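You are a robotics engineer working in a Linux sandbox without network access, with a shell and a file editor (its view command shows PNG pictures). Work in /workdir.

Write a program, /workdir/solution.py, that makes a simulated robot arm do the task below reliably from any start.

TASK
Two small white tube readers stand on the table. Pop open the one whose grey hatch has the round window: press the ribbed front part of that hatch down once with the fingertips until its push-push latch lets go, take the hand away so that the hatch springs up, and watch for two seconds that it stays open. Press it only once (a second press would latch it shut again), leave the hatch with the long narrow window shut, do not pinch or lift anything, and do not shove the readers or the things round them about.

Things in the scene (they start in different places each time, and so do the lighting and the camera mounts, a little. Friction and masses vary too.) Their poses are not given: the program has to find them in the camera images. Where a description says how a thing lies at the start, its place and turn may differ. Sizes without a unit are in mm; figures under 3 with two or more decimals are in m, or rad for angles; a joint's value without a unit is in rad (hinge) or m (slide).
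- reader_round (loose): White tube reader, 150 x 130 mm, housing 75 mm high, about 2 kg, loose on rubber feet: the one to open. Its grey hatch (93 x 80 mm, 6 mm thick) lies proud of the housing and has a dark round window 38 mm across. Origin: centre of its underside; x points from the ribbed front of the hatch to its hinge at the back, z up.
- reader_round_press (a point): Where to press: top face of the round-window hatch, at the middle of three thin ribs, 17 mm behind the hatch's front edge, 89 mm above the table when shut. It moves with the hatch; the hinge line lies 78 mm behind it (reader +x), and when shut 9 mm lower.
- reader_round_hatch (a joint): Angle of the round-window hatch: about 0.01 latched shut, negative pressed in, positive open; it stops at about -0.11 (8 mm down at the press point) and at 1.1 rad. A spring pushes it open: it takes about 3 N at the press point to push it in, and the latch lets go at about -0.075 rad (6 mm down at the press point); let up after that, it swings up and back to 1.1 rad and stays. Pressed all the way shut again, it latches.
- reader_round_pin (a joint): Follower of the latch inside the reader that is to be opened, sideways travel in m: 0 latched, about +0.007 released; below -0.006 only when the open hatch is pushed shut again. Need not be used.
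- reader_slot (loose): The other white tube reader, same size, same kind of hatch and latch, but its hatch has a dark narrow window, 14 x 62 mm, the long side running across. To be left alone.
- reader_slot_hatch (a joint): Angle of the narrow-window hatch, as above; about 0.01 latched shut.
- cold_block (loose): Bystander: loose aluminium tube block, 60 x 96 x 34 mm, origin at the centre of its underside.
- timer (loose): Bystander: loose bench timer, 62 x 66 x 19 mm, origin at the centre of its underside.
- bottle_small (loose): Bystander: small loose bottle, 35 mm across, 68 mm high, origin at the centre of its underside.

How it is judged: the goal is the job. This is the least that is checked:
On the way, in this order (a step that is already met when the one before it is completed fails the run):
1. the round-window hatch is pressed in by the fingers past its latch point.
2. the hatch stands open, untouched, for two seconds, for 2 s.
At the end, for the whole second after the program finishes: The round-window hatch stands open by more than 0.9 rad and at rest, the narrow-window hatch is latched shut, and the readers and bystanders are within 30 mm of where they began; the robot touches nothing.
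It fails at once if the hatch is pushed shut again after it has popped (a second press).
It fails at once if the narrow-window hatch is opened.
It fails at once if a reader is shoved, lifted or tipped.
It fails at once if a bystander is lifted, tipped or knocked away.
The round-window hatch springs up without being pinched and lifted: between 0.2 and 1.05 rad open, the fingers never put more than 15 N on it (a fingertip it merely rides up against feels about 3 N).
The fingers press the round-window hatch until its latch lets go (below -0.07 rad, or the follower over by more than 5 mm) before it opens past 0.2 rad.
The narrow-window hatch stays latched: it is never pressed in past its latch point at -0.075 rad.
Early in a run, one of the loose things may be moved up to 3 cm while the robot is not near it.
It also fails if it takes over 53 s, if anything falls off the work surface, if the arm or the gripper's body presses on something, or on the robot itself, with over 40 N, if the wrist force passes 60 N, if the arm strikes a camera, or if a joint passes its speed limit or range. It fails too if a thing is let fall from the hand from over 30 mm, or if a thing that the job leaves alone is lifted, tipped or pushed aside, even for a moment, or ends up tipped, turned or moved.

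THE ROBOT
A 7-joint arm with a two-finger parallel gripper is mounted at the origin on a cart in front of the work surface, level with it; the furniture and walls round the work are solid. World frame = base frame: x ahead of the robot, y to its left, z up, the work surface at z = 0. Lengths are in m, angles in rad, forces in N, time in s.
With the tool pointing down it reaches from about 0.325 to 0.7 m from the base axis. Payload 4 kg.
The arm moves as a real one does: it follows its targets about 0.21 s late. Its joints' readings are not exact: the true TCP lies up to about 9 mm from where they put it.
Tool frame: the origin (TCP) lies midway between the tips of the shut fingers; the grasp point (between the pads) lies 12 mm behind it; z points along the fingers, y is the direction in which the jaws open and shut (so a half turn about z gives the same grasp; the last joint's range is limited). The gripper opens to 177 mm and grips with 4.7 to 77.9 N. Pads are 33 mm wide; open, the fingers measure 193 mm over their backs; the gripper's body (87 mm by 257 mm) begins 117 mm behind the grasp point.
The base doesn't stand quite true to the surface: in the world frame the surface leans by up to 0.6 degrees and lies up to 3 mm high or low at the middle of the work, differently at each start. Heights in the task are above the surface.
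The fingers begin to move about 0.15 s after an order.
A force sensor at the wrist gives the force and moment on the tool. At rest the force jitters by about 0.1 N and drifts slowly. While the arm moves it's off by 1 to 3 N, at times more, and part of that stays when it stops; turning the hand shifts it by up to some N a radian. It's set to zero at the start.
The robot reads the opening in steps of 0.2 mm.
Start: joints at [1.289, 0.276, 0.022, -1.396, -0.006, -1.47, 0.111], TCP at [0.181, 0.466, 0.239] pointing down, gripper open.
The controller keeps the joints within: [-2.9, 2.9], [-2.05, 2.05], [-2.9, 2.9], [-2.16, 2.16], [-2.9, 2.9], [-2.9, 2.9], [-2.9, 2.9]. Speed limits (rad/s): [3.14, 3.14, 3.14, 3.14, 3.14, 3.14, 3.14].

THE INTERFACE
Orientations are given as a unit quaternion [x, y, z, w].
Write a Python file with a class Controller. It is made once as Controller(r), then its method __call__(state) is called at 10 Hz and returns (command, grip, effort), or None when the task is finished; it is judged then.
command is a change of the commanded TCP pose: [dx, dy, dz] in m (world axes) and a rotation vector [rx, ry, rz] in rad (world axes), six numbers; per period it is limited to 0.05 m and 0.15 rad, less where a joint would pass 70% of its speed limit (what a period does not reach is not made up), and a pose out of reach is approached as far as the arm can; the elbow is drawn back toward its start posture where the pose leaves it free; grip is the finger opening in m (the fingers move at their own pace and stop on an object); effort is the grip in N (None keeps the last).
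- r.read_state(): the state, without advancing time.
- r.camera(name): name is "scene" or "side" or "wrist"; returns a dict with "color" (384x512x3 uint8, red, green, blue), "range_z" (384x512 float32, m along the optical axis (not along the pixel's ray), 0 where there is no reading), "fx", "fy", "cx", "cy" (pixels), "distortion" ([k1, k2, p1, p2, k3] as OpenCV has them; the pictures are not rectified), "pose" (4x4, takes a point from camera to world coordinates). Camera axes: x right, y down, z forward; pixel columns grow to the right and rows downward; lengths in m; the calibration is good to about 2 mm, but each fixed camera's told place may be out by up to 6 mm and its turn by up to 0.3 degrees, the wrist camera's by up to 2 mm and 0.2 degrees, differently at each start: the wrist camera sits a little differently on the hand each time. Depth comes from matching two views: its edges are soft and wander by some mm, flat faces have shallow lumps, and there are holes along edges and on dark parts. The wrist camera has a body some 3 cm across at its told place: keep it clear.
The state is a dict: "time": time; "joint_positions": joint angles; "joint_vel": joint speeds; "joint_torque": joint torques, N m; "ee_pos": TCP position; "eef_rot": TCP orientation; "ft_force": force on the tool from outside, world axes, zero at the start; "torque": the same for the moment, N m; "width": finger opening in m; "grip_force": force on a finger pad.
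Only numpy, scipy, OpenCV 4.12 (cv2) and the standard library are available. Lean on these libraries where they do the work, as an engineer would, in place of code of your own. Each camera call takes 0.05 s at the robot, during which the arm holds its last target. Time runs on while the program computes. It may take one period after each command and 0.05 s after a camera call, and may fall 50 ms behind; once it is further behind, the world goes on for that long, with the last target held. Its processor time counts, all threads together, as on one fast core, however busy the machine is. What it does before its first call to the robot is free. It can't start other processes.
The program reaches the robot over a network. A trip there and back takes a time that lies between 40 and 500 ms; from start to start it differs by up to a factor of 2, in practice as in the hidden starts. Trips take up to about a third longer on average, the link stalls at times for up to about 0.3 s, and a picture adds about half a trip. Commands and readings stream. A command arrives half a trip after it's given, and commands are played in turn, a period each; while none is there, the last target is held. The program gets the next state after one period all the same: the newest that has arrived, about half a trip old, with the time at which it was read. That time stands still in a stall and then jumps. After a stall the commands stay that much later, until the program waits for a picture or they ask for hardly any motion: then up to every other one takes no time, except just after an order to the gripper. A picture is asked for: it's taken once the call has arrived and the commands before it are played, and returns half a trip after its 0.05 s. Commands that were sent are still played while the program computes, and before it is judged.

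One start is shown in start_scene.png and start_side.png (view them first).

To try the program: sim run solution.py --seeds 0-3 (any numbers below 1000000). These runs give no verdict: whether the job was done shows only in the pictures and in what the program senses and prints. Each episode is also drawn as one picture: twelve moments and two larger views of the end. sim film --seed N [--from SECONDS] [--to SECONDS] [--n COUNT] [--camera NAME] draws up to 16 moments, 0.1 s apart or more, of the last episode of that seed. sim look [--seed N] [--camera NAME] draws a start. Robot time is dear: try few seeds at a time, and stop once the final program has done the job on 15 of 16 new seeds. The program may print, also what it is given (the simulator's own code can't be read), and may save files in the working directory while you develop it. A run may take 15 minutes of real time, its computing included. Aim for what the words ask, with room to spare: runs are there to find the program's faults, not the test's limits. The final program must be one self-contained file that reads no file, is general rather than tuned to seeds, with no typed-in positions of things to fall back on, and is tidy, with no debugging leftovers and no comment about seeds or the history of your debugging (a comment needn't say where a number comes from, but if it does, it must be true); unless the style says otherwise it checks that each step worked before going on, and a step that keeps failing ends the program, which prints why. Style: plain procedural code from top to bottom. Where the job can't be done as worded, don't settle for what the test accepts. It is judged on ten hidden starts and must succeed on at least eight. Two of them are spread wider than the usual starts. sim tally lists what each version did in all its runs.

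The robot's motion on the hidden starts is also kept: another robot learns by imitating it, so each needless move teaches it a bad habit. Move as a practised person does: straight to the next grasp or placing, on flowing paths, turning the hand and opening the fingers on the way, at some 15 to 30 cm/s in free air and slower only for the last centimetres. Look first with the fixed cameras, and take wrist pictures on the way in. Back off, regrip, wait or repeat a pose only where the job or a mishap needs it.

View /workdir/start_scene.png

View /workdir/start_side.png

```bash
cd /workdir; ls -la; sim --help; sim run --help; sim look --help; python3 -V; nproc
```

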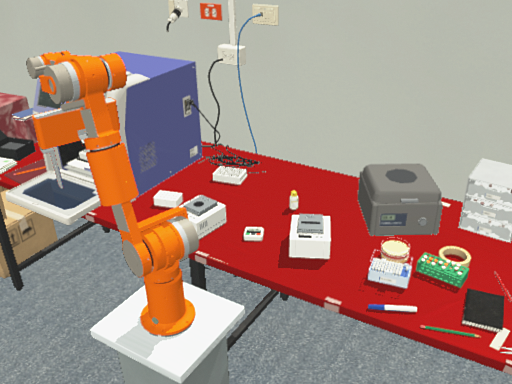

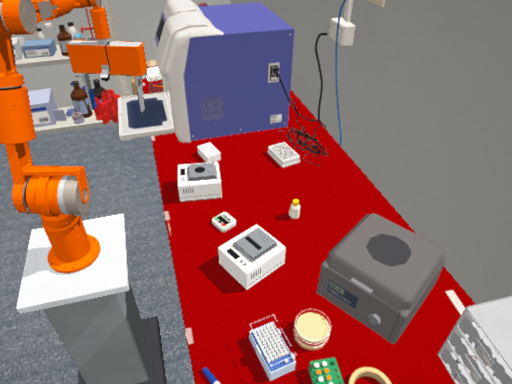

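```text
total 572
drwxr-xr-x  3 agent agent   4096 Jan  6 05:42 .
drwxr-xr-x 23 root  root    4096 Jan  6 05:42 ..
drwxr-xr-x  2 agent agent   4096 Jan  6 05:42 pics
-rw-r--r--  1 agent agent 287441 Jan  1  1970 start_scene.png
-rw-r--r--  1 agent agent 279970 Jan  1  1970 start_side.png
usage: sim [-h] {run,look,film,tally} ...

positional arguments:
  {run,look,film,tally}

options:
  -h, --help            show this help message and exit
usage: sim run [-h] [--seeds SEEDS] [--film] program

positional arguments:
  program

options:
  -h, --help     show this help message and exit
  --seeds SEEDS
  --film
usage: sim look [-h] [--seed SEED] [--camera CAMERA]

options:
  -h, --help       show this help message and exit
  --seed SEED
  --camera CAMERA
Python 3.13.15
4
```

```bash
cd /workdir; for s in 1 2 3 4 5 6; do sim look --seed $s; done; sim look --seed 1 --camera wrist; ls pics; python3 -c "import cv2,scipy,numpy;print(cv2.__version__); import matplotlib"
```

```text
picture: /workdir/pics/look_1.png
picture: /workdir/pics/look_2.png
picture: /workdir/pics/look_3.png
picture: /workdir/pics/look_4.png
picture: /workdir/pics/look_5.png
picture: /workdir/pics/look_6.png
picture: /workdir/pics/look_7.png
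look_1.png
look_2.png
look_3.png
look_4.png
look_5.png
look_6.png
look_7.png
4.12.0
Traceback (most recent call last):
  File "<string>", line 1, in <module>
    import cv2,scipy,numpy;print(cv2.__version__); import matplotlib
                                                   ^^^^^^^^^^^^^^^^^
ModuleNotFoundError: No module named 'matplotlib'
```

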